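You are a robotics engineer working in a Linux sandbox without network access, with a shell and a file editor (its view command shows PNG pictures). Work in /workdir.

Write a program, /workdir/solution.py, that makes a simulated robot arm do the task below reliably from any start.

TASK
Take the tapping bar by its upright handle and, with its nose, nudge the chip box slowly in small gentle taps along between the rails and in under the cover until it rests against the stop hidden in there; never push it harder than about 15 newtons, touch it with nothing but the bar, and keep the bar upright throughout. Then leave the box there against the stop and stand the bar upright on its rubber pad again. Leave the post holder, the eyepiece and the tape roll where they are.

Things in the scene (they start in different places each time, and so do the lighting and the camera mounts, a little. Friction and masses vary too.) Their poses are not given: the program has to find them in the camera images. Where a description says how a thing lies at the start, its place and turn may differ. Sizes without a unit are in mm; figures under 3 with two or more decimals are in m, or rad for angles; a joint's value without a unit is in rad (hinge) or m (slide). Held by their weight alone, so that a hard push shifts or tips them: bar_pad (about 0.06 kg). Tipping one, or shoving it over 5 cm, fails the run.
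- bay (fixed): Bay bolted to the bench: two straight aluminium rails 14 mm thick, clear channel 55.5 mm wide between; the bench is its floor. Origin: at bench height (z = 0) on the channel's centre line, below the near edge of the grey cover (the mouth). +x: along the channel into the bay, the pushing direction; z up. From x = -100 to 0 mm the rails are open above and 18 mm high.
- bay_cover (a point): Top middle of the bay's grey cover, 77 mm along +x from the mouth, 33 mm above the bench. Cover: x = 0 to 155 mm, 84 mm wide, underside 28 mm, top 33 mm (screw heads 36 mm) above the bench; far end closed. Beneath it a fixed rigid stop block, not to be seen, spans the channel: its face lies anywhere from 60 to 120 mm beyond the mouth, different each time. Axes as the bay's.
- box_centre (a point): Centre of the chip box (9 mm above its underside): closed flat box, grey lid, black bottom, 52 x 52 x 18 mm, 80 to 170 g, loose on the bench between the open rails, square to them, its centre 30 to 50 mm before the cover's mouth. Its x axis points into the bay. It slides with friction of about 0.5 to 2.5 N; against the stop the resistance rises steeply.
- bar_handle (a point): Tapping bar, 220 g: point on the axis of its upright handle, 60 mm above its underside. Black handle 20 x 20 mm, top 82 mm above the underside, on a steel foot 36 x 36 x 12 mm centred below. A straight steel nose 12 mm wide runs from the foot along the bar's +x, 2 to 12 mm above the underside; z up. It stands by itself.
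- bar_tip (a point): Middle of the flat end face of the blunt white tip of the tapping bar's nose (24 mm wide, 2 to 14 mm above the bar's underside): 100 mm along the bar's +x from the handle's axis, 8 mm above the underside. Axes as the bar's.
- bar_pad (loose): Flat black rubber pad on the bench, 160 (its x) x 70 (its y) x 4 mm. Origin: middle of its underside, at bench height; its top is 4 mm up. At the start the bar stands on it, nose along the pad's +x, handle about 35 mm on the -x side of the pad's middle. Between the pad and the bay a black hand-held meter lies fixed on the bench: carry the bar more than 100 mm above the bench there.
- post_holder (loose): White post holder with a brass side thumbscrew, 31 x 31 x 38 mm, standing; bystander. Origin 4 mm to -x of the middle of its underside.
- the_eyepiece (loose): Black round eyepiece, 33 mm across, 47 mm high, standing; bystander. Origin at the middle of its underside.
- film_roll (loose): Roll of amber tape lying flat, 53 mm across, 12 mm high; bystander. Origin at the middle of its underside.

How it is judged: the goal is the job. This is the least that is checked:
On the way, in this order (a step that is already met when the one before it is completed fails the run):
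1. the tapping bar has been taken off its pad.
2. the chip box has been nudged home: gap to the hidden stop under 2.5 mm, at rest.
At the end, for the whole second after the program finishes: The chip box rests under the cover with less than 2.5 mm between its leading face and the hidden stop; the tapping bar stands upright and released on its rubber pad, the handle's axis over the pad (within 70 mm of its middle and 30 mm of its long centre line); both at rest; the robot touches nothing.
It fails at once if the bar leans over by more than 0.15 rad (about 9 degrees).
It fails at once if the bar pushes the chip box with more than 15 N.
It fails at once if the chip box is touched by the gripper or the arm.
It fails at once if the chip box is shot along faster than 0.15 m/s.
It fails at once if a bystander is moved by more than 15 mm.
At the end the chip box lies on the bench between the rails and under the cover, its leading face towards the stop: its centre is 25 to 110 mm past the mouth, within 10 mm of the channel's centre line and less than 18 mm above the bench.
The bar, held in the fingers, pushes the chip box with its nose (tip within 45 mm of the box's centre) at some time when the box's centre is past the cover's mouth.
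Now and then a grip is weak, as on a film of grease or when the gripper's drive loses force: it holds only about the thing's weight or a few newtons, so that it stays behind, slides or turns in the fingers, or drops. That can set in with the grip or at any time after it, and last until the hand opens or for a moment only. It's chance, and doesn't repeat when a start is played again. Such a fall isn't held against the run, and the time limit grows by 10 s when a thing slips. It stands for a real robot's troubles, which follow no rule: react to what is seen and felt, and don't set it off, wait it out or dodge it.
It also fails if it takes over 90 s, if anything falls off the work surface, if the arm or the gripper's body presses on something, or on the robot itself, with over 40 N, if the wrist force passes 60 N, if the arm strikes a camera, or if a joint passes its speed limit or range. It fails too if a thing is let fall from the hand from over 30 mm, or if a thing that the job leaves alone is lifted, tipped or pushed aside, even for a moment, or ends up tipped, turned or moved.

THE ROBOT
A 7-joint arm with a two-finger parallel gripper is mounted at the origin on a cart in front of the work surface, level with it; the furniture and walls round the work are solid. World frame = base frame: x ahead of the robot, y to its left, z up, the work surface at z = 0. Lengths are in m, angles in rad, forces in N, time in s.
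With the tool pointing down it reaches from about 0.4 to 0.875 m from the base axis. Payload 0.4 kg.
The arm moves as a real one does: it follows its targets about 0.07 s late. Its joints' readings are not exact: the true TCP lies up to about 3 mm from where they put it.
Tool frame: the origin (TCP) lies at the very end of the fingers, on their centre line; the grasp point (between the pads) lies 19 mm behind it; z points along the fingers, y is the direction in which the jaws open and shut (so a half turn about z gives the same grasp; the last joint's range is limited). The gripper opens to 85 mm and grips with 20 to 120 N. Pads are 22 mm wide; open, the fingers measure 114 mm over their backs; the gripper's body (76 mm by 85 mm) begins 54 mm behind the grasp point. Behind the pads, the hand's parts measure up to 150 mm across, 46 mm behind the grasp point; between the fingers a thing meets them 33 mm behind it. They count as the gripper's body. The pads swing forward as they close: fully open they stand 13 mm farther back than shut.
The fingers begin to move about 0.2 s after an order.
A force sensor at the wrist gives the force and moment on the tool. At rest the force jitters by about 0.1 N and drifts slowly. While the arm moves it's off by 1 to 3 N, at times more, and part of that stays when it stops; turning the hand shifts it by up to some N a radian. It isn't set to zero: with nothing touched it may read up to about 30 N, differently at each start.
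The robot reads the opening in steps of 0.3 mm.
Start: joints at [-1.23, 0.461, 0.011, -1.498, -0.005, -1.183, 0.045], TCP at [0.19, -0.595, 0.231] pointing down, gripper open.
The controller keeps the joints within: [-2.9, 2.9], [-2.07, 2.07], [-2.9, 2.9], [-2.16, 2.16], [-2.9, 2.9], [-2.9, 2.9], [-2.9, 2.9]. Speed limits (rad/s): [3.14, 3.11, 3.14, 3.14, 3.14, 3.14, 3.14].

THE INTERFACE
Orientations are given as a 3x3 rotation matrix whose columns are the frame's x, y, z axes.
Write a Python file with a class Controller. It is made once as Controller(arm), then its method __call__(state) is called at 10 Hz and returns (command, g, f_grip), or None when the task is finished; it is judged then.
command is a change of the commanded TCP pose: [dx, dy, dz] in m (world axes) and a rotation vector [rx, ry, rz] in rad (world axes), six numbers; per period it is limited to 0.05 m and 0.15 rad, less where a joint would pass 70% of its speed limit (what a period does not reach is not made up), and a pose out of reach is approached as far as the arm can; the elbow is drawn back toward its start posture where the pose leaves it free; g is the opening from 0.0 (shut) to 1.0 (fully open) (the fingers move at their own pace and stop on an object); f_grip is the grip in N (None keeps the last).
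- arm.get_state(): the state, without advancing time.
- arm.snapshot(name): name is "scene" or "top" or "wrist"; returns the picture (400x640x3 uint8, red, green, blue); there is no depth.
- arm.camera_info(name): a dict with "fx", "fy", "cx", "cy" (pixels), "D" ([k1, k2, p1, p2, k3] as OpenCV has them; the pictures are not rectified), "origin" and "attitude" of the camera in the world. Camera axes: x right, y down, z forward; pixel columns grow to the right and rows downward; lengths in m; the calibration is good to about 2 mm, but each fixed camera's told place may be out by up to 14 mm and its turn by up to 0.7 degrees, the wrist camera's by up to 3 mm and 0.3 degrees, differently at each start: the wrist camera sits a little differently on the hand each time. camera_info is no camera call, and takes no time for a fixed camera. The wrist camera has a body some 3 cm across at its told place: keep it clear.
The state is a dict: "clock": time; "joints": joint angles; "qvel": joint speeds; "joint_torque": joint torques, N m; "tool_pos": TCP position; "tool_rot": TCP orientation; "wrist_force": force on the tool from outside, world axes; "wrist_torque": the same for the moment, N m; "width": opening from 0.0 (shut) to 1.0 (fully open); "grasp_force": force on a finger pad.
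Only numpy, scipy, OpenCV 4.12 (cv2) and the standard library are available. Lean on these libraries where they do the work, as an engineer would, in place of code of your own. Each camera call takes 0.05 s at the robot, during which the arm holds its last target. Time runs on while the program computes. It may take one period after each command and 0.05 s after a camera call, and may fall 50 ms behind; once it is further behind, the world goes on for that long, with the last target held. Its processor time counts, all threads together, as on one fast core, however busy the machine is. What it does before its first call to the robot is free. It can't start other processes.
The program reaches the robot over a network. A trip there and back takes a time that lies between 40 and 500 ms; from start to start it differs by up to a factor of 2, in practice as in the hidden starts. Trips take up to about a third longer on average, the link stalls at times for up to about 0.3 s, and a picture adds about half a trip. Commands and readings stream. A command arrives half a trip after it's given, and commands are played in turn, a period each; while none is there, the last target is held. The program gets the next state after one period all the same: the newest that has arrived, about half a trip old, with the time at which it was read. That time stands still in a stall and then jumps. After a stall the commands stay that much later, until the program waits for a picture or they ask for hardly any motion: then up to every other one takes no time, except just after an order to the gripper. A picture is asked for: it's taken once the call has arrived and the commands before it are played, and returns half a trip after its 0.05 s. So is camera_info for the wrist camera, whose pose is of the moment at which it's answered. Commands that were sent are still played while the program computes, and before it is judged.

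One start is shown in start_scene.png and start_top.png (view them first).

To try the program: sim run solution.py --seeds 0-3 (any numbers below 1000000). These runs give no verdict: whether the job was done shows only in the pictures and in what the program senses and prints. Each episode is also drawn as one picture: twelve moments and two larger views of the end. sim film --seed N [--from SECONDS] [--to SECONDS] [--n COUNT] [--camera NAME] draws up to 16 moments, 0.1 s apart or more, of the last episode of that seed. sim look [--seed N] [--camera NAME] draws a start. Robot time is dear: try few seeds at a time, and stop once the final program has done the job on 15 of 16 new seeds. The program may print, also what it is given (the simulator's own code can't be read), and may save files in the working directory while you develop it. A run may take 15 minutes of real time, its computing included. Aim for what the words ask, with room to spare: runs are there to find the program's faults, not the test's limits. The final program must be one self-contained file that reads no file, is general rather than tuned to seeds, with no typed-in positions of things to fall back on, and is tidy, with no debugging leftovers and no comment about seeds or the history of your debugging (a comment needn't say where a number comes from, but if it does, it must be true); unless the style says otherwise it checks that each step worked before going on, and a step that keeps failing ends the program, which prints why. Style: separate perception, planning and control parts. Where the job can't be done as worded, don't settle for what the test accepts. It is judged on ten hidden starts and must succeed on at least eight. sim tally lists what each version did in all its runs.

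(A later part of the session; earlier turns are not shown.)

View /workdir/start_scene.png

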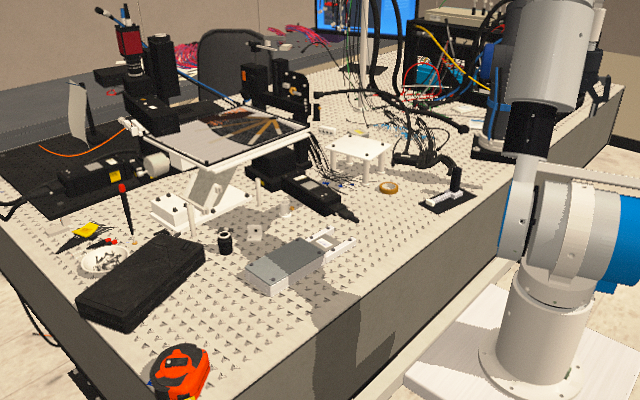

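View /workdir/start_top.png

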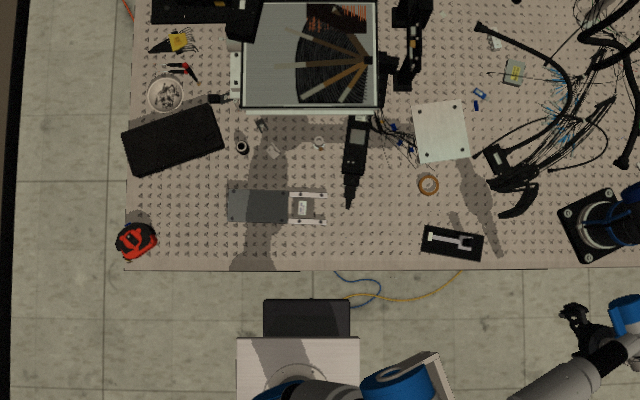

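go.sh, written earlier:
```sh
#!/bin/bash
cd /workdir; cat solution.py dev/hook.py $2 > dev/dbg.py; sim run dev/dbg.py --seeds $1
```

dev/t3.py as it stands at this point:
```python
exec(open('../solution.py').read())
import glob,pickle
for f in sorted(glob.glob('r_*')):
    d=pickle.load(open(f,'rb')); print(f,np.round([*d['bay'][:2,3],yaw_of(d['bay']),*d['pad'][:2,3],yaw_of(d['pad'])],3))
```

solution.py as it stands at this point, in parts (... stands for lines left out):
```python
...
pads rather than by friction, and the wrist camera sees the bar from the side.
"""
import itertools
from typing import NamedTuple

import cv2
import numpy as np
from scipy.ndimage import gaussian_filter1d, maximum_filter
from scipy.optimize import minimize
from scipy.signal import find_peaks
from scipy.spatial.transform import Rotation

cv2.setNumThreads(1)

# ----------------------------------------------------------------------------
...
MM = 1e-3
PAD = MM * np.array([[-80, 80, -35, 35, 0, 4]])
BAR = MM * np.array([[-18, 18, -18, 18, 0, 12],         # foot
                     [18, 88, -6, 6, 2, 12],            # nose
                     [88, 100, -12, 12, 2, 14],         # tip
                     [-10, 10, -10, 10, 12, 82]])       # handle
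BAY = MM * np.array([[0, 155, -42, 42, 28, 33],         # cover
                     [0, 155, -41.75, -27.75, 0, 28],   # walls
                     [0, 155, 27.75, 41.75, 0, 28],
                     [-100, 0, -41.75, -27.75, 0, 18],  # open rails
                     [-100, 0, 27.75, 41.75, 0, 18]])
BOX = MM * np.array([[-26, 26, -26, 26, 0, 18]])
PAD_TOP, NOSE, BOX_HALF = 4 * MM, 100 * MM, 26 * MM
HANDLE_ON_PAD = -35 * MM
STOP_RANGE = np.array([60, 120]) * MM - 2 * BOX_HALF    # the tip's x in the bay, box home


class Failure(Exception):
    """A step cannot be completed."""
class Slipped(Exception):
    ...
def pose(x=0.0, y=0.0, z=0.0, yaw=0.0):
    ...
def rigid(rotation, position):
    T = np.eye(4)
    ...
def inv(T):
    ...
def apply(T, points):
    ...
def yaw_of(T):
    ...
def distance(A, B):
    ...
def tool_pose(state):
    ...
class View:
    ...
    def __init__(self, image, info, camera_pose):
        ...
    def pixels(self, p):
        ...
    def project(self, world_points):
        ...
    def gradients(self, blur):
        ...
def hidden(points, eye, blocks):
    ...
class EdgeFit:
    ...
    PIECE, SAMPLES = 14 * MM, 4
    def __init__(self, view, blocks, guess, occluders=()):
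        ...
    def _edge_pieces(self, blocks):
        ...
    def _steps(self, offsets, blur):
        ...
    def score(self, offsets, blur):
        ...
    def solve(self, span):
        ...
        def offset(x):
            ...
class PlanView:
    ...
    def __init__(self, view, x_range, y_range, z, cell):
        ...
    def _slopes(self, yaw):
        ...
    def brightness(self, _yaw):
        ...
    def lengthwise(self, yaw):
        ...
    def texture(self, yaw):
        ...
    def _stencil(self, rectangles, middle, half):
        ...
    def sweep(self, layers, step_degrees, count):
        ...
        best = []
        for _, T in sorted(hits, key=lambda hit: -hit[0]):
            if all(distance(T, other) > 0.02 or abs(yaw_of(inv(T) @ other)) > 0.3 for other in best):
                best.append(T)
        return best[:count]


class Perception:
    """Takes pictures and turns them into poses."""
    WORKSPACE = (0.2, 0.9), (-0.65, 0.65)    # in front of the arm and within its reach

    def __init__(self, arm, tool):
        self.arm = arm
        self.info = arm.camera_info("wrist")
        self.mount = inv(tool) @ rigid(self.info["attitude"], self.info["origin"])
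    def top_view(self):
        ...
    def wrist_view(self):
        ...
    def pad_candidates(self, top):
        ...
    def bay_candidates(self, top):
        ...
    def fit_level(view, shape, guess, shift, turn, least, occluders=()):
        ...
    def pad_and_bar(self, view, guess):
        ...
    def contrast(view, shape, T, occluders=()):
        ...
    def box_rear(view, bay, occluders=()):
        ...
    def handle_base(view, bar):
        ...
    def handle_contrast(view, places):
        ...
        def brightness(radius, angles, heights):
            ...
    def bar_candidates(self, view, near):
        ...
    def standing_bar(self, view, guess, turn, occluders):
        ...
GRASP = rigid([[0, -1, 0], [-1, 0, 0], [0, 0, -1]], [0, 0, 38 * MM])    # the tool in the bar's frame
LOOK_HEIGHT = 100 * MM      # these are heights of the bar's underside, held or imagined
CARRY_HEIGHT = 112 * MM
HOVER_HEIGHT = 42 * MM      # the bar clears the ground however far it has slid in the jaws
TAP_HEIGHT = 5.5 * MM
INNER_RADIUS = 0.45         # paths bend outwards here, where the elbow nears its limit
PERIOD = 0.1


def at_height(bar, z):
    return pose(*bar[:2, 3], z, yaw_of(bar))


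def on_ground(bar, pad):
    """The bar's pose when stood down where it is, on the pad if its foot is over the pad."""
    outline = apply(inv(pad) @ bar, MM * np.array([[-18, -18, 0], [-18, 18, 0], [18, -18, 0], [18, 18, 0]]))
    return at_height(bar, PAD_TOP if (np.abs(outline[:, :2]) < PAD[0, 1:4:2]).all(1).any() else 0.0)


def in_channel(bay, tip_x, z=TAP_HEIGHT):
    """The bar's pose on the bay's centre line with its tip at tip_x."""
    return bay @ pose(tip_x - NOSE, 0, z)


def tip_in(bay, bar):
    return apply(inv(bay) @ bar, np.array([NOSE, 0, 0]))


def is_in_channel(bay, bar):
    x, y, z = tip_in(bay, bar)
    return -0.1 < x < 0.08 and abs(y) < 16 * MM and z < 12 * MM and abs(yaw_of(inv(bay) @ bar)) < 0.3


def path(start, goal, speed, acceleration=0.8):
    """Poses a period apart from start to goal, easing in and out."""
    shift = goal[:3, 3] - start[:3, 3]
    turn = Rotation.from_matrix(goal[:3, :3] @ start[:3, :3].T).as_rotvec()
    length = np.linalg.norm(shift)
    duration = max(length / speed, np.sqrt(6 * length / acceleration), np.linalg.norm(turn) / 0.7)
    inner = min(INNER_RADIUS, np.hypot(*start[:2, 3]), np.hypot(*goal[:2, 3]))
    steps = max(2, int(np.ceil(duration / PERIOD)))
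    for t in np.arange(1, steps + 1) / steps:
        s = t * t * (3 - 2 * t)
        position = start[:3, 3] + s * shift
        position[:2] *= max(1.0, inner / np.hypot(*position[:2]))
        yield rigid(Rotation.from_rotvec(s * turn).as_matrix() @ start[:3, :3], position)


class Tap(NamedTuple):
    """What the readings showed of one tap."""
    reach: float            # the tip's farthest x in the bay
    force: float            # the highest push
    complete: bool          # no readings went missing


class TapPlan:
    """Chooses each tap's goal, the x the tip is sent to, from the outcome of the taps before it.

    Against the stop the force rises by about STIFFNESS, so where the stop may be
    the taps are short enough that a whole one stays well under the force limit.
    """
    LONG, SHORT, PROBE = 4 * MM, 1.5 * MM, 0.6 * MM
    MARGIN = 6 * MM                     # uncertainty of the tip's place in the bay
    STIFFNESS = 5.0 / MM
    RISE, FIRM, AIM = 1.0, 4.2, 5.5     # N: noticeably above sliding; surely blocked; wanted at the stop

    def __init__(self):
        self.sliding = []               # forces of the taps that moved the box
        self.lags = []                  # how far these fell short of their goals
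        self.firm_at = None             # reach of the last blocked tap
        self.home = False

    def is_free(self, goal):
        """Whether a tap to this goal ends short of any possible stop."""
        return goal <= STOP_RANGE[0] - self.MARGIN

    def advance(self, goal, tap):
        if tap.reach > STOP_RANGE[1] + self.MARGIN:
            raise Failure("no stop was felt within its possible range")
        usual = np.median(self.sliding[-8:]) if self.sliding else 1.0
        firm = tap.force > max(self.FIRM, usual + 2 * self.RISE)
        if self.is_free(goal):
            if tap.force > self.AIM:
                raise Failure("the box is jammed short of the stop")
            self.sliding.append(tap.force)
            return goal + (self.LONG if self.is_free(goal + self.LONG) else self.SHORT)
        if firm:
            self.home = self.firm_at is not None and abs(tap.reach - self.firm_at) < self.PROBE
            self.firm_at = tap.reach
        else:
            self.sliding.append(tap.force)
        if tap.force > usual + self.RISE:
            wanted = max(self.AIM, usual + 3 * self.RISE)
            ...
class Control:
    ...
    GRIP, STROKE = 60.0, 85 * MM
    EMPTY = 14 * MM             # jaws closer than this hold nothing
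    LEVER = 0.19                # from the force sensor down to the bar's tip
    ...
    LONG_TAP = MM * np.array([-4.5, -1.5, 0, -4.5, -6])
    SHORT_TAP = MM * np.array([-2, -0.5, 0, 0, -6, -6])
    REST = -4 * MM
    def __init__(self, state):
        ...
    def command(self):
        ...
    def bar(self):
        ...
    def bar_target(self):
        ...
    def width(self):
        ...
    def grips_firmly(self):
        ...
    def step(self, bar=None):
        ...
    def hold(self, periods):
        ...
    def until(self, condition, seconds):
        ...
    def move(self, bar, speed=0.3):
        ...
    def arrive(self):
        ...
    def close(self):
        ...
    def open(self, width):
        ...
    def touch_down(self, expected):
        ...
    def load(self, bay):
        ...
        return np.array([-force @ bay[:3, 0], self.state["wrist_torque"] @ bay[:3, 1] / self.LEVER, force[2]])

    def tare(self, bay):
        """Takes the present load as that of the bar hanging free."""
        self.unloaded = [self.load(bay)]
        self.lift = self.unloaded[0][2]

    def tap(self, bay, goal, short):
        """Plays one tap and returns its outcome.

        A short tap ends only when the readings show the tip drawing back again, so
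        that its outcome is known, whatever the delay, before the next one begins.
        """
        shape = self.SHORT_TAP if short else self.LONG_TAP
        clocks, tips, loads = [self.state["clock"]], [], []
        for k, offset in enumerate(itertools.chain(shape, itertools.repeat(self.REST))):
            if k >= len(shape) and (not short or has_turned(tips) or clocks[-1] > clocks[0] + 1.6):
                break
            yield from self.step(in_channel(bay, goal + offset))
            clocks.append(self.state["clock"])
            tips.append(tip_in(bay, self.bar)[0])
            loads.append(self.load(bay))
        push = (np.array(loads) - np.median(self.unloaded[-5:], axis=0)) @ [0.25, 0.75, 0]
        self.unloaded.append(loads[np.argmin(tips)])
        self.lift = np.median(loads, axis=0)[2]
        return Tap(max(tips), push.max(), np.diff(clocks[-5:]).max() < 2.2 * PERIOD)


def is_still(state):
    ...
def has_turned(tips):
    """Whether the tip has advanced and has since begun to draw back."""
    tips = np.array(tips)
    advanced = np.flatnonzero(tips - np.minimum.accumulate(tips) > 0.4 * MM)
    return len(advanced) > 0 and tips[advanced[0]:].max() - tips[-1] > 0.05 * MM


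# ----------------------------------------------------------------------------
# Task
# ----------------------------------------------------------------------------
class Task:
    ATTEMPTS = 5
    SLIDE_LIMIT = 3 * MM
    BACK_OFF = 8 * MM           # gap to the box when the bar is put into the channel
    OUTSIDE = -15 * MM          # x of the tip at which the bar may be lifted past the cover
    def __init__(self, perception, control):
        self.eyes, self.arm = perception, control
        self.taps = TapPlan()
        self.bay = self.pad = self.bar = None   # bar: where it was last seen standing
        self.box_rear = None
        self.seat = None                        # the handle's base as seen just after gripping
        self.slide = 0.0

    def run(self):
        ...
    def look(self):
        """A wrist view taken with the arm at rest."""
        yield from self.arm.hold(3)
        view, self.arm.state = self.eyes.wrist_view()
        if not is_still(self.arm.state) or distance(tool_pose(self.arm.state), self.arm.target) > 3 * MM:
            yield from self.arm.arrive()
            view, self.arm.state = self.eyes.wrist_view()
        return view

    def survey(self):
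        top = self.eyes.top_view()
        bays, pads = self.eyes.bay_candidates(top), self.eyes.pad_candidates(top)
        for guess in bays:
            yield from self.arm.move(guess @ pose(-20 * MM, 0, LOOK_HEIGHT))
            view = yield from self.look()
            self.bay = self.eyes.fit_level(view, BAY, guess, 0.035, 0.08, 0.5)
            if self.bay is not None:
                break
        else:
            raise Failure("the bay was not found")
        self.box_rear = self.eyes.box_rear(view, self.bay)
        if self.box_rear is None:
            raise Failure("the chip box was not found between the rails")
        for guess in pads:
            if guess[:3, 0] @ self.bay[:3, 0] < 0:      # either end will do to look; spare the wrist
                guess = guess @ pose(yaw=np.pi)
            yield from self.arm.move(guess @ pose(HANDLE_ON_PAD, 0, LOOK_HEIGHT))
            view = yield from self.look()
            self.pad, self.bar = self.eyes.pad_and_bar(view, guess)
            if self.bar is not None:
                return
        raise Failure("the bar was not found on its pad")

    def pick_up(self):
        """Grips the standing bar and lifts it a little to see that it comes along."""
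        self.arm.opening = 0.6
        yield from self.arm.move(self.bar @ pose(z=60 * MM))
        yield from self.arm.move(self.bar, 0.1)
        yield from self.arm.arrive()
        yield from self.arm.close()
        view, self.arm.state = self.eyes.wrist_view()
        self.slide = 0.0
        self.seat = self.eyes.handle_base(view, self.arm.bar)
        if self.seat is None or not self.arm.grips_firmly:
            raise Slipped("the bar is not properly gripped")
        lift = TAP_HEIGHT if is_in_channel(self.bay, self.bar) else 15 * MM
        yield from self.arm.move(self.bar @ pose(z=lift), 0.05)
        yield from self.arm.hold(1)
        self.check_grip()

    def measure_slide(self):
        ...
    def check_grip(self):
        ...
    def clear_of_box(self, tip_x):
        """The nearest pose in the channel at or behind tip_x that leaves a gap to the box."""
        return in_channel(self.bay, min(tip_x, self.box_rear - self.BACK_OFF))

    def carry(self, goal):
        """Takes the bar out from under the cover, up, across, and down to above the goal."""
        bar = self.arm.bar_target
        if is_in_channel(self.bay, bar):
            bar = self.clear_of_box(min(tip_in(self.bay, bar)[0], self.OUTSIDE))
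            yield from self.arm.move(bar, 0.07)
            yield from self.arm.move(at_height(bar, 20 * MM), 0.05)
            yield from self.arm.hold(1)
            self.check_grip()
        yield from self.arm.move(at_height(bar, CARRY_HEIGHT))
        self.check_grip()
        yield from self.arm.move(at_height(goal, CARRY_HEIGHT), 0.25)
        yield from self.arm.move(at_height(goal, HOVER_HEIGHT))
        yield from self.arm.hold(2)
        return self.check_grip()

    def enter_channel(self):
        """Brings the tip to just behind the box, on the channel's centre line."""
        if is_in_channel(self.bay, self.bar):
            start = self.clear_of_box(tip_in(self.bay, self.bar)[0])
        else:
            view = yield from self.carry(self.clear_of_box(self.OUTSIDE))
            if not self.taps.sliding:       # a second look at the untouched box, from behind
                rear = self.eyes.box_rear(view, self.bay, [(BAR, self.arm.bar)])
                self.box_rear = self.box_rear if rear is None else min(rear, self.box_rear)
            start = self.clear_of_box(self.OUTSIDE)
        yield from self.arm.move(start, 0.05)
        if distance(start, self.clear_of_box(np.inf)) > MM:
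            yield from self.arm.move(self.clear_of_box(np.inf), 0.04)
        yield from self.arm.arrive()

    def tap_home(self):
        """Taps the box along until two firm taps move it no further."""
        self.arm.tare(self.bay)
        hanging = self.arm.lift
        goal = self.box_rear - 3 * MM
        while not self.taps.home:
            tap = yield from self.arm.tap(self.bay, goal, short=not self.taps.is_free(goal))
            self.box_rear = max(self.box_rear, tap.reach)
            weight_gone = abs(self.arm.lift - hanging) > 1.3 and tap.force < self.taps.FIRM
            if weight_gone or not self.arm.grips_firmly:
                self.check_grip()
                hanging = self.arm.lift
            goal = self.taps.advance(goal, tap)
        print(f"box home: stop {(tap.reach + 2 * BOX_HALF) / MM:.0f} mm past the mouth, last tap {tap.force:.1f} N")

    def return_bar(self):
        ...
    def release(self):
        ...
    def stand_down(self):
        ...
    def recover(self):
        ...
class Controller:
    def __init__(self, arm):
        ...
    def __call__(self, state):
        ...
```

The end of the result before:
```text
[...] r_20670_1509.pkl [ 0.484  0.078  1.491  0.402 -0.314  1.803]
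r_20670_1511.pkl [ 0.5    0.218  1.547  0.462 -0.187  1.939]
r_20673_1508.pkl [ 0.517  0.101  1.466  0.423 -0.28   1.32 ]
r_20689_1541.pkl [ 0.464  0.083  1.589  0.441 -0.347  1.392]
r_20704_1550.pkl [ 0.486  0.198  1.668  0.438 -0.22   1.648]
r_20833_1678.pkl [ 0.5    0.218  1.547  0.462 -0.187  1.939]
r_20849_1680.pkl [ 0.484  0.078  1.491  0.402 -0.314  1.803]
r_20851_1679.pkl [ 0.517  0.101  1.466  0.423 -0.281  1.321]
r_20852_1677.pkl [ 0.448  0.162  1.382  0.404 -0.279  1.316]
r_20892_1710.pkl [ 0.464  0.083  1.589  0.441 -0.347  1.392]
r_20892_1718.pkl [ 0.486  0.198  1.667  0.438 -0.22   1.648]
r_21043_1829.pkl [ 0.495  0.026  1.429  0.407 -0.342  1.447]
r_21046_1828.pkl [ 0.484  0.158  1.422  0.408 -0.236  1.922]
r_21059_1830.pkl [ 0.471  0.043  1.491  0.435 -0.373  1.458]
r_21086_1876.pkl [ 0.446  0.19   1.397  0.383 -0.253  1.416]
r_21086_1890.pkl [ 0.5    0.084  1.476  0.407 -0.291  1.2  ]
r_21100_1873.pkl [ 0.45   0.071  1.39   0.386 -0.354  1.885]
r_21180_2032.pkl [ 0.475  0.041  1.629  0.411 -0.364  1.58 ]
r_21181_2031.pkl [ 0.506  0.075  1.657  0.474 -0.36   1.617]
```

```bash
cd /workdir/dev; cat > t4.py <<'E'
exec(open('../solution.py').read())
import pickle
rows=[]
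for f in ('r_21181_2031','r_21180_2032'):
    d=pickle.load(open(f+'.pkl','rb')); o=[]
    vs=[View(*v[:3]) for v in d['V']]
    rows.append(np.hstack([vs[0].image,vs[1].image,vs[2].image]))
    # carve
    X,Y=np.meshgrid(np.arange(.66,.42,-.001),np.arange(-.03,-.23,-.001),indexing='ij')
    H=np.zeros(X.shape)
    for z in np.arange(0,.07,.002):
        ok=np.ones(X.shape,bool)
        for v in vs+[View(*d['scene'])][:0]:
            dark=(v.grey<.4*np.median(v.grey[:230])).astype(np.uint8); dark[240:]=1
            ok&=cv2.remap(dark,*v.project(np.stack([X,Y,X*0+z],-1)),cv2.INTER_NEAREST,borderValue=1)>0
        H[ok]=z*1e3
    for i in range(60,200,10):
        c=np.flatnonzero(H[i]>0); print('x %.3f'%X[i,0],(Y[i,c[0]].round(3),Y[i,c[-1]].round(3),H[i].max()) if len(c) else None)
    sc=d['scene'][0][130:260,250:400]
    rows.append(np.hstack([vs[3].image,vs[4].image,cv2.resize(sc,(640,400),interpolation=cv2.INTER_CUBIC)]))
cv2.imwrite('o.png',np.vstack(rows)[...,::-1])
E
python3 t4.py | sed 's/np.float64//g'
```

View /workdir/dev/o.png

```text
x 0.600 ((-0.113), (-0.178), (68.0))
x 0.590 ((-0.112), (-0.177), (68.0))
x 0.580 ((-0.111), (-0.176), (68.0))
x 0.570 ((-0.122), (-0.174), (68.0))
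x 0.560 ((-0.119), (-0.16), (68.0))
x 0.550 ((-0.118), (-0.158), (68.0))
x 0.540 ((-0.123), (-0.157), (64.0))
x 0.530 ((-0.121), (-0.149), (64.0))
x 0.520 ((-0.119), (-0.148), (64.0))
x 0.510 ((-0.12), (-0.147), (50.0))
x 0.500 ((-0.124), (-0.139), (46.0))
x 0.490 ((-0.124), (-0.137), (44.0))
x 0.480 ((-0.125), (-0.134), (32.0))
x 0.470 None
x 0.600 ((-0.116), (-0.166), (68.0))
x 0.590 ((-0.115), (-0.163), (68.0))
x 0.580 ((-0.115), (-0.165), (68.0))
x 0.570 ((-0.125), (-0.16), (68.0))
x 0.560 ((-0.122), (-0.16), (68.0))
x 0.550 ((-0.12), (-0.153), (68.0))
x 0.540 ((-0.124), (-0.159), (68.0))
x 0.530 ((-0.124), (-0.137), (58.0))
x 0.520 None
x 0.510 None
x 0.500 None
x 0.490 None
x 0.480 None
x 0.470 None
```

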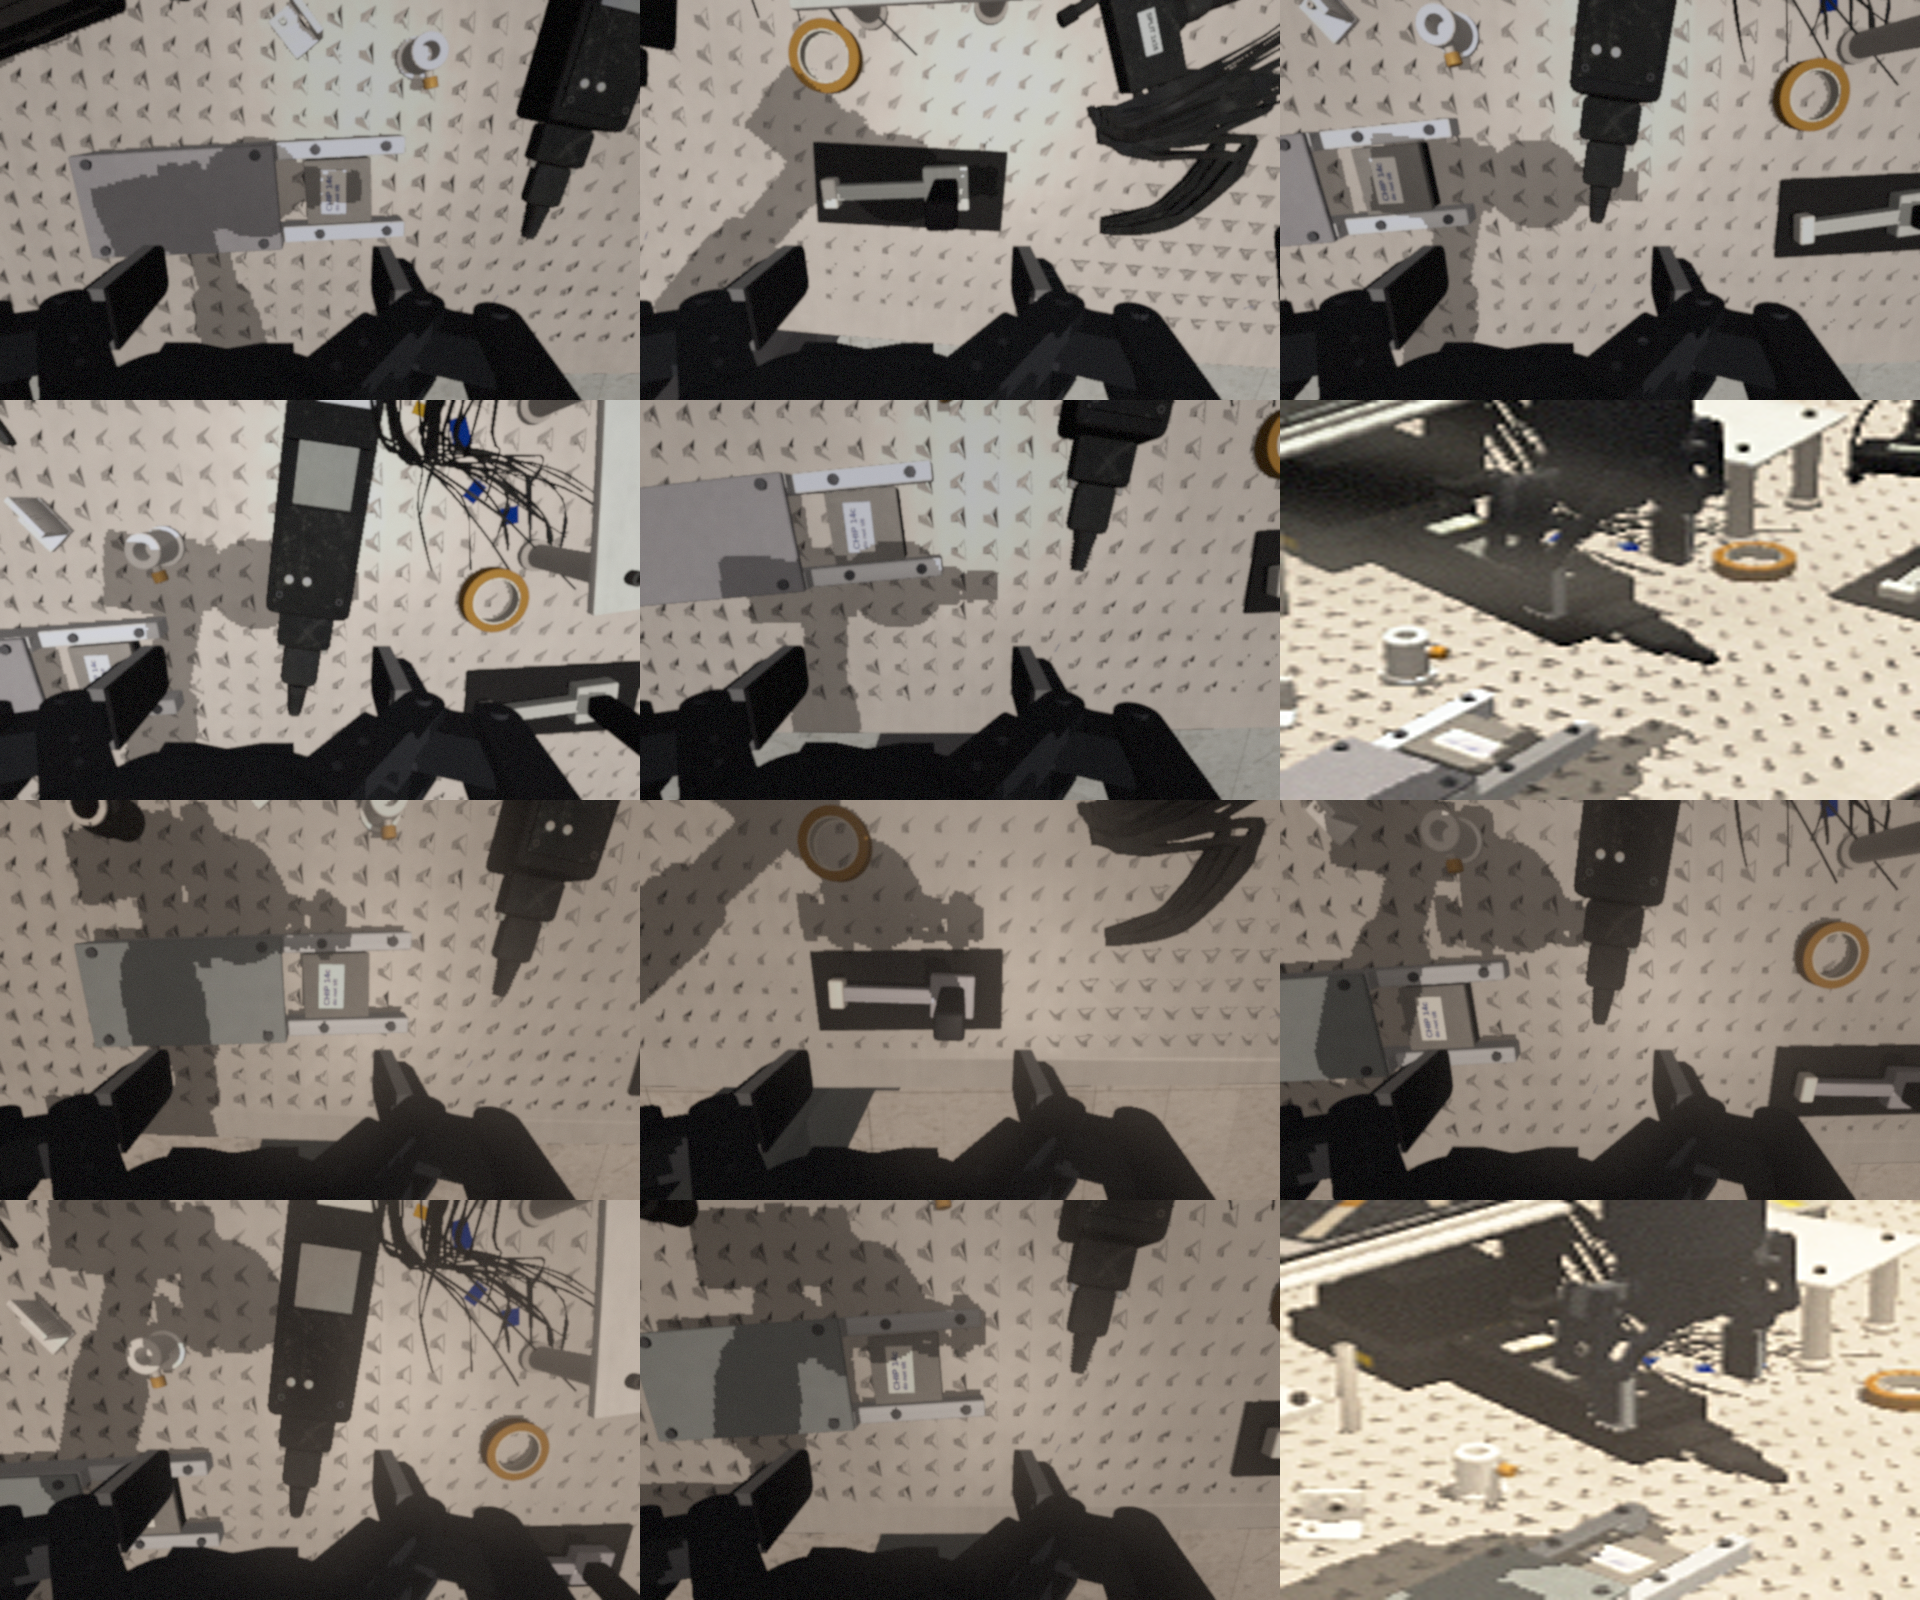

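```bash
cd /workdir; mkdir -p dev/tops; time (for s in $(seq 100 179); do p=$(sim look --seed $s --camera top | sed 's/picture: //'); mv $p dev/tops/$s.png; done); cd dev; cat > t5.py <<'E'
exec(open('../solution.py').read())
import glob,pickle
np.set_printoptions(precision=3,suppress=True,linewidth=200)
P=Perception.__new__(Perception)
d=pickle.load(open('r_21181_2031.pkl','rb')); ref=View(*d['top'])
b0=P.bay_candidates(ref)[0]; off=d['bay'][:2,3]-b0[:2,3]
sift=cv2.SIFT_create(3000); m=np.zeros((400,640),np.uint8); m[:270,120:]=255
eq=lambda im:cv2.equalizeHist(cv2.cvtColor(im,cv2.COLOR_RGB2GRAY))
k0,d0=sift.detectAndCompute(eq(ref.image),m); R=[]
for f in sorted(glob.glob('tops/*.png')):
    im=cv2.imread(f)[...,::-1].copy(); k,dd=sift.detectAndCompute(eq(im),m)
    g=[a for a,b in cv2.BFMatcher().knnMatch(dd,d0,k=2) if a.distance<.75*b.distance]
    H,n=cv2.estimateAffinePartial2D(np.float32([k[a.queryIdx].pt for a in g]),np.float32([k0[a.trainIdx].pt for a in g]),ransacReprojThreshold=2)
    v=View(cv2.warpAffine(im,H,(640,400)),ref.info,ref.pose)
    bs=P.bay_candidates(v); b=pose(*off)@bs[0]; p=pose(*off)@P.pad_candidates(v)[0]
    if p[1,0]<0:p=p@pose(yaw=np.pi)
    R.append([int(f[5:8]),n.sum(),*b[:2,3],yaw_of(b),*(b@pose(-.175))[:2,3],*p[:2,3],yaw_of(p),*(p@pose(.065))[:2,3]])
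R=np.array(R); np.save('R',R)
print(R[:,2:].min(0),R[:,2:].max(0)); print('near entry');print(R[(R[:,6]<-.09)&(R[:,5]>.45)]); print('near pad'); print(R[R[:,11]>-.17]); print('odd',R[(abs(R[:,2]-.48)>.06)|(abs(R[:,4]-1.52)>.25)|(abs(R[:,7]-.43)>.08)])
E
python3 t5.py
```

```text
[ 0.416  0.045  1.326  0.395 -0.129  0.371 -0.401  1.152  0.362 -0.336] [ 0.541  0.201  1.676  0.539  0.027  0.501 -0.173  2.094  0.494 -0.11 ]
near entry
[[111.    138.      0.528   0.063   1.536   0.522  -0.112   0.469  -0.345   1.885   0.449  -0.283]
 [116.    586.      0.48    0.069   1.536   0.474  -0.106   0.396  -0.394   1.571   0.396  -0.329]
 [117.    139.      0.541   0.084   1.466   0.523  -0.09    0.441  -0.292   1.78    0.428  -0.229]
 [126.    397.      0.493   0.066   1.466   0.475  -0.108   0.413  -0.383   1.676   0.406  -0.319]
 [127.    277.      0.473   0.069   1.606   0.479  -0.106   0.459  -0.338   1.466   0.465  -0.273]
 [135.    189.      0.508   0.045   1.676   0.526  -0.129   0.427  -0.338   1.466   0.434  -0.273]
 [151.    120.      0.489   0.075   1.536   0.483  -0.1     0.427  -0.348   2.094   0.395  -0.292]
 [155.    348.      0.462   0.081   1.536   0.456  -0.094   0.389  -0.383   1.361   0.402  -0.32 ]
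 [159.    532.      0.487   0.051   1.466   0.469  -0.123   0.392  -0.383   1.571   0.392  -0.318]
 [160.    454.      0.531   0.078   1.536   0.525  -0.097   0.438  -0.401   1.466   0.444  -0.336]
 [168.    355.      0.53    0.072   1.606   0.536  -0.103   0.459  -0.345   1.257   0.479  -0.283]]
near pad
[[136.    474.      0.478   0.201   1.466   0.46    0.027   0.427  -0.191   1.571   0.427  -0.126]
 [137.    389.      0.521   0.198   1.606   0.527   0.023   0.448  -0.18    1.152   0.475  -0.121]
 [176.    497.      0.509   0.198   1.606   0.515   0.023   0.417  -0.222   1.885   0.397  -0.161]
 [177.    224.      0.493   0.201   1.466   0.475   0.027   0.427  -0.173   1.78    0.414  -0.11 ]]
odd [[117.    139.      0.541   0.084   1.466   0.523  -0.09    0.441  -0.292   1.78    0.428  -0.229]
 [149.    296.      0.416   0.162   1.606   0.422  -0.013   0.399  -0.236   1.257   0.419  -0.175]]

real	3m18.037s
user	0m2.434s
sys	0m0.642s
```

```bash
cd /workdir/dev; python3 - <<'E'
s=open('../solution.py').read()
def sub(a,b,new):
    global s
    i=s.index(a); j=s.index(b,i); s=s[:i]+new+s[j:]
s=s.replace('''class Perception:
''','''class Clearance:
    """Distance to the black fixtures (the meter) behind the bay, from wrist views at different places.

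    A cell counts as taken if, at some height, it is dark in every view. That leaves
    out the fingers and the arm's shadow, which move from view to view.
    """
    X, Y = np.arange(-260, -104) * MM, np.arange(-130, 131) * MM

    def __init__(self, views, bay):
        x, y = np.meshgrid(self.X, self.Y, indexing="ij")
        dark = [self._dark(view) for view in views]
        self.taken = np.zeros(x.shape, bool)
        for z in np.arange(16, 46, 4) * MM:
            cells = apply(bay, np.stack([x, y, np.full_like(x, z)], -1))
            self.taken |= np.all([cv2.remap(mask, *view.project(cells), cv2.INTER_NEAREST, borderValue=1)
                                  for view, mask in zip(views, dark)], axis=0)
        self.taken = binary_opening(self.taken, iterations=2)
        self.gap = np.full(x.shape, 0.1)
        if self.taken.any():
            self.gap = MM * (distance_transform_edt(~self.taken) - distance_transform_edt(self.taken))

    @staticmethod
    def _dark(view):
        grey = cv2.GaussianBlur(view.grey, (0, 0), 1)
        black = np.median(grey[370:, 180:340])      # the gripper's body
        bench = np.percentile(grey[:240], 65)
        return (grey < black + 0.36 * (bench - black)).astype(np.uint8)

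    def __call__(self, x, y):
        """The gap at points of the bay's plane."""
        return map_coordinates(self.gap, [(x - self.X[0]) / MM, (y - self.Y[0]) / MM], order=0, cval=0.1)


class Perception:
''')
s=s.replace("from scipy.ndimage import gaussian_filter1d, maximum_filter\n","""from scipy.ndimage import (binary_opening, distance_transform_edt, gaussian_filter1d, map_coordinates,
                           maximum_filter, minimum_filter)
""")
sub("def in_channel(bay","def path(",'''def tip_in(bay, bar):
    """The middle of the bar's tip in the bay's frame, but with the x of its leading corner."""
    local = inv(bay) @ bar
    return apply(local, np.array([NOSE, 0, 0])) + [TIP_HALF * abs(local[1, 0]), 0, 0]


def is_in_channel(bay, bar):
    x, y, z = tip_in(bay, bar)
    return -0.1 < x < 0.08 and abs(y) < 20 * MM and z < 12 * MM


class Route:
    """The bar's heading and sideways offset for each x of its tip along the channel.

    Straight down the middle, unless the meter lies behind the rails: then the bar
    starts at a slant and straightens before its foot enters the channel.
    """
    STEP, STRAIGHT = 4 * MM, -20 * MM
    YAWS, OFFSETS = np.linspace(-1, 1, 51), np.linspace(-12, 12, 9) * MM
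    ROOM = 8 * MM

    def __init__(self, bay, start, clearance):
        self.bay, self.start = bay, start
        self.stations = np.linspace(start, self.STRAIGHT, 2 + int((self.STRAIGHT - start) / self.STEP))
        yaw, offset = np.meshgrid(self.YAWS, self.OFFSETS, indexing="ij")
        gaps = np.array([self._gaps(x, yaw, offset, clearance) for x in self.stations])
        costs = (np.maximum(self.ROOM - gaps, 0) / MM) ** 2 + 8 * np.abs(yaw) + np.abs(offset) / 0.01
        costs[-1][(np.abs(yaw) > 1e-6) | (np.abs(offset) > 1e-6)] = np.inf
        for k in reversed(range(len(costs) - 1)):
            costs[k] += minimum_filter(costs[k + 1], size=(7, 3))
        rows, columns = np.indices(yaw.shape)
        picks = [np.unravel_index(costs[0].argmin(), yaw.shape)]
        for cost in costs[1:]:
            near = (np.abs(rows - picks[-1][0]) <= 3) & (np.abs(columns - picks[-1][1]) <= 1)
            picks.append(np.unravel_index(np.where(near, cost, np.inf).argmin(), yaw.shape))
        self.yaws, self.offsets = [yaw[p] for p in picks], [offset[p] for p in picks]
        self.least_gap = min(gap[p] for gap, p in zip(gaps, picks))

    @staticmethod
    def _gaps(tip_x, yaw, offset, clearance):
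        """Least gap between the bar and the rails or the meter, for arrays of headings and offsets."""
        def outline(blocks):
            t = np.linspace(0, 1, 13)
            points = np.concatenate([a + t * (b - a) for x0, x1, y0, y1, *_ in blocks
                                     for a, b in itertools.pairwise([x0 + 1j * y0, x1 + 1j * y0, x1 + 1j * y1,
                                                                     x0 + 1j * y1, x0 + 1j * y0])])
            tip = tip_x - TIP_HALF * np.abs(np.sin(yaw)) + 1j * offset
            placed = tip[..., None] + np.exp(1j * yaw)[..., None] * (points - NOSE)
            return placed.real, placed.imag

        x, y = outline(BAR[:3])
        rail_end, _, inner, outer, *_ = BAY[-1]
        behind, beside = rail_end - x, np.maximum(inner - np.abs(y), np.abs(y) - outer)
        rails = np.where((behind > 0) & (beside > 0), np.hypot(behind, beside), np.maximum(behind, beside))
        return np.minimum(rails.min(-1), clearance(*outline([*BAR[:2], FINGERS])).min(-1))

    def pose(self, tip_x, station=None):
        """The bar's pose with its tip at tip_x, slanted as at the given station (its own by default)."""
        station = tip_x if station is None else station
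        yaw, offset = (np.interp(station, self.stations, values) for values in (self.yaws, self.offsets))
        return self.bay @ pose(tip_x - TIP_HALF * abs(np.sin(yaw)), offset, TAP_HEIGHT, yaw) @ pose(-NOSE)


''')
s=s.replace("PAD_TOP, NOSE, BOX_HALF = 4 * MM, 100 * MM, 26 * MM","FINGERS = MM * np.array([-24, 24, -13, 13])             # their ends round the handle, seen from above\nPAD_TOP, NOSE, TIP_HALF, BOX_HALF = 4 * MM, 100 * MM, 12 * MM, 26 * MM")
# control
s=s.replace("def tap(self, bay, goal, short):","def tap(self, route, goal, short):")
s=s.replace("yield from self.step(in_channel(bay, goal + offset))","station = goal - TapPlan.LONG * max(1 - k / (len(shape) - 1), 0)\n            yield from self.step(route.pose(goal + offset, station))")
s=s.replace("tips.append(tip_in(bay, self.bar)[0])\n            loads.append(self.load(bay))","tips.append(tip_in(route.bay, self.bar)[0])\n            loads.append(self.load(route.bay))")
s=s.replace("self.arm.tap(self.bay, goal","self.arm.tap(self.route, goal")
s=s.replace("return in_channel(self.bay, min(tip_x, self.box_rear - self.BACK_OFF))","return self.route.pose(max(min(tip_x, self.box_rear - self.BACK_OFF), self.route.start))")
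sub("    def survey(self)","            if guess[:3, 0] @",'''    def survey(self):
        """Finds everything and plans the way into the channel, with the hand still empty."""
        top = self.eyes.top_view()
        bays, pads = self.eyes.bay_candidates(top), self.eyes.pad_candidates(top)
        yield from self.find_bay(bays)
        yield from self.find_bar(pads)

    def find_bay(self, guesses):
        for guess in guesses:
            yield from self.arm.move(guess @ pose(-20 * MM, 0, LOOK_HEIGHT))
            over_bay = yield from self.look()
            self.bay = self.eyes.fit_level(over_bay, BAY, guess, 0.035, 0.08, 0.5)
            if self.bay is not None:
                break
        else:
            raise Failure("the bay was not found")
        yield from self.arm.move(within_reach(self.bay @ pose(-0.16, 0.045, LOOK_HEIGHT)))
        behind_bay = yield from self.look()
        rears = [self.eyes.box_rear(view, self.bay) for view in (over_bay, behind_bay)]
        if rears == [None, None]:
            raise Failure("the chip box was not found between the rails")
        self.box_rear = min(rear for rear in rears if rear is not None)
        self.route = Route(self.bay, self.box_rear - self.BACK_OFF, Clearance([over_bay, behind_bay], self.bay))
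        if self.route.least_gap < -2 * MM:
            raise Failure("the meter leaves no way to bring the bar behind the box")

    def find_bar(self, guesses):
        for guess in guesses:
''')
sub("            view = yield from self.carry(self.clear_of_box(self.OUTSIDE))","        yield from self.arm.arrive()\n\n    def tap_home",'''            start = self.clear_of_box(self.OUTSIDE)
            yield from self.carry(start)
        yield from self.arm.move(start, 0.05)
        if distance(start, self.clear_of_box(np.inf)) > MM:
            yield from self.arm.move(self.clear_of_box(np.inf), 0.04)
''')
s=s.replace("        yield from self.arm.hold(2)\n        return self.check_grip()","        self.check_grip()")
s=s.replace("self.box_rear = None\n","self.box_rear = self.route = None\n")
s=s.replace('''def on_ground(''','''def within_reach(T, radius=INNER_RADIUS):
    """The pose moved outwards from the arm's base, if need be, to the given radius."""
    scale = max(1.0, radius / np.hypot(*T[:2, 3]))
    return rigid(T[:3, :3], T[:3, 3] * [scale, scale, 1])


def on_ground(''')
s=s.replace('''        position = start[:3, 3] + s * shift
        position[:2] *= max(1.0, inner / np.hypot(*position[:2]))
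        yield rigid(Rotation.from_rotvec(s * turn).as_matrix() @ start[:3, :3], position)''','''        rotation = Rotation.from_rotvec(s * turn).as_matrix() @ start[:3, :3]
        yield within_reach(rigid(rotation, start[:3, 3] + s * shift), inner)''')
s=s.replace("BACK_OFF = 8 * MM ","BACK_OFF = 7 * MM ")
open('../solution.py','w').write(s)
E
cat > x_surv.py <<'E'
def run(self):
    try: yield from self.survey()
    finally:
        r=self.route; print('bay',self.bay[:2,3].round(3),round(yaw_of(self.bay),2),self.box_rear,'gap %.1f'%(r.least_gap*1e3),np.round(r.yaws,2),np.round(r.offsets,3)*1e3)
Task.run=run
E
./go.sh 12,14,135,168,111,137,3,11 dev/x_surv.py | grep -v 'drawn\|slides\|peaks'
cat > t6.py <<'E'
exec(open('../solution.py').read())
import glob,pickle,sys,time
o=[]
for f in sorted(glob.glob('r_*'))[-8:]:
    d=pickle.load(open(f,'rb')); vs=[View(*v[:3]) for v in d['V']]; bay=d['bay']
    rears=[Perception.box_rear(v,bay) for v in vs[:2]]; t=time.time()
    c=Clearance(vs[:2],bay); r=Route(bay,min(x for x in rears if x)-.007,c); print(f,rears,r.least_gap,time.time()-t)
    ims=[]
    for v in vs[:2]:
        im=v.image.copy(); m=c._dark(v)>0; im[m,0]=120; ims.append(im)
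    v=vs[1]; im=v.image.copy(); x,y=np.meshgrid(c.X,c.Y,indexing='ij'); e=c.taken&(c.gap>-.0015)
    for a,b in zip(*v.project(apply(bay,np.c_[x[e],y[e],x[e]*0+.028]))): cv2.circle(im,(int(a),int(b)),0,(255,0,0))
    for s in r.stations[::3]:
        for x0,x1,y0,y1,*_ in BAR[:3]:
            q=np.stack(v.project(apply(r.pose(s),np.array([[x0,y0,.01],[x1,y0,.01],[x1,y1,.01],[x0,y1,.01]]))),-1)
            cv2.polylines(im,[q.round().astype(np.int32)],True,(0,0,255))
    o.append(np.hstack([cv2.resize(ims[0],(320,200)),cv2.resize(ims[1],(320,200)),im[60:260,90:400]]))
cv2.imwrite('o.png',cv2.resize(np.vstack([np.hstack(o[k:k+2]) for k in (0,2,4,6)])[...,::-1],None,fx=1.05,fy=1.05))
E
python3 t6.py
```

View /workdir/dev/o.png

```text
seed 12: ran (9.6 s, 0.54 s of it while the program computed)
  printed:
    bay [0.506 0.074] 1.66 -0.07304166666666667 gap 7.6 [-0.6  -0.6  -0.6  -0.52 -0.48 -0.36 -0.24 -0.12  0.    0.    0.    0.
      0.    0.    0.    0.    0.  ] [ 0. -3. -3. -3. -3.  0.  0.  0.  0.  0.  0.  0.  0.  0.  0.  0.  0.]
    r_21562_3108 survey:0.0
seed 14: ran (8.88 s, 0.53 s of it while the program computed)
  printed:
    bay [0.475 0.041] 1.63 -0.06543750000000001 gap 7.2 [-0.32 -0.32 -0.32 -0.32 -0.32 -0.32 -0.28 -0.28 -0.28 -0.24 -0.2  -0.08
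      0.    0.    0.  ] [ 3.  3.  3.  0.  0. -3.  0.  0. -3. -3.  0.  0.  0.  0.  0.]
    r_21561_3109 survey:0.0
seed 135: ran (8.71 s, 0.51 s of it while the program computed)
  printed:
    bay [0.506 0.049] 1.67 -0.07104166666666667 gap 3.2 [-0.8  -0.8  -0.8  -0.76 -0.72 -0.68 -0.64 -0.6  -0.56 -0.48 -0.36 -0.32
     -0.2  -0.08  0.    0.  ] [ -6.  -9. -12. -12. -12. -12. -12. -12. -12. -12.  -9.  -6.  -3.   0.
       0.   0.]
    r_21560_3110 survey:0.0
seed 168: ran (8.87 s, 0.53 s of it while the program computed)
  printed:
    bay [0.532 0.068] 1.58 -0.07124999999999998 gap 7.4 [-0.72 -0.68 -0.64 -0.56 -0.44 -0.36 -0.24 -0.12  0.    0.    0.    0.
      0.    0.    0.    0.  ] [-3. -6. -6. -6. -3.  0.  0.  0.  0.  0.  0.  0.  0.  0.  0.  0.]
    r_21564_3111 survey:0.0
seed 111: ran (8.72 s, 0.55 s of it while the program computed)
  printed:
    bay [0.528 0.062] 1.57 -0.07131250000000001 gap 7.0 [-0.68 -0.68 -0.68 -0.64 -0.6  -0.48 -0.36 -0.28 -0.16 -0.04  0.    0.
      0.    0.    0.    0.  ] [-3. -6. -9. -9. -9. -6. -3.  0.  0.  0.  0.  0.  0.  0.  0.  0.]
    r_21571_3140 survey:0.0
seed 137: ran (9.38 s, 0.53 s of it while the program computed)
  printed:
    bay [0.526 0.194] 1.64 -0.05816666666666668 gap 10.0 [0. 0. 0. 0. 0. 0. 0. 0. 0. 0. 0. 0. 0.] [0. 0. 0. 0. 0. 0. 0. 0. 0. 0. 0. 0. 0.]
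    r_21572_3143 survey:0.0
seed 3: ran (9.23 s, 0.56 s of it while the program computed)
  printed:
    bay [0.5   0.219] 1.55 -0.06229166666666667 gap 10.0 [0. 0. 0. 0. 0. 0. 0. 0. 0. 0. 0. 0. 0. 0.] [0. 0. 0. 0. 0. 0. 0. 0. 0. 0. 0. 0. 0. 0.]
    r_21573_3146 survey:0.0
seed 11: ran (8.92 s, 0.55 s of it while the program computed)
  printed:
    bay [0.495 0.026] 1.43 -0.07841666666666668 gap 5.1 [-0.12 -0.16 -0.2  -0.24 -0.24 -0.24 -0.24 -0.24 -0.24 -0.2  -0.2  -0.24
     -0.2  -0.2  -0.2  -0.16 -0.08  0.  ] [6. 6. 3. 3. 3. 3. 3. 3. 0. 3. 3. 0. 0. 0. 0. 3. 3. 0.]
    r_21577_3159 survey:0.0
8 run
r_21560_3110.pkl [np.float64(-0.07104166666666667), np.float64(-0.05943750000000001)] 0.0031622776601683794 0.09453320503234863
r_21561_3109.pkl [np.float64(-0.06543750000000001), np.float64(-0.06410416666666667)] 0.007172138157379491 0.06557655334472656
r_21562_3108.pkl [np.float64(-0.07254166666666667), np.float64(-0.07304166666666667)] 0.007 0.07208657264709473
r_21564_3111.pkl [np.float64(-0.05375), np.float64(-0.07124999999999998)] 0.007446925969144658 0.06487488746643066
r_21571_3140.pkl [np.float64(-0.07131250000000001), np.float64(-0.06902083333333334)] 0.007 0.06530094146728516
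r_21572_3143.pkl [np.float64(-0.05816666666666668), np.float64(-0.05591666666666668)] 0.00995301461869719 0.053162574768066406
r_21573_3146.pkl [np.float64(-0.06229166666666667), np.float64(-0.05945833333333334)] 0.00995301461869719 0.06219673156738281
r_21577_3159.pkl [np.float64(-0.07816666666666666), np.float64(-0.07841666666666668)] -0.0014142135623730952 0.07122182846069336
```

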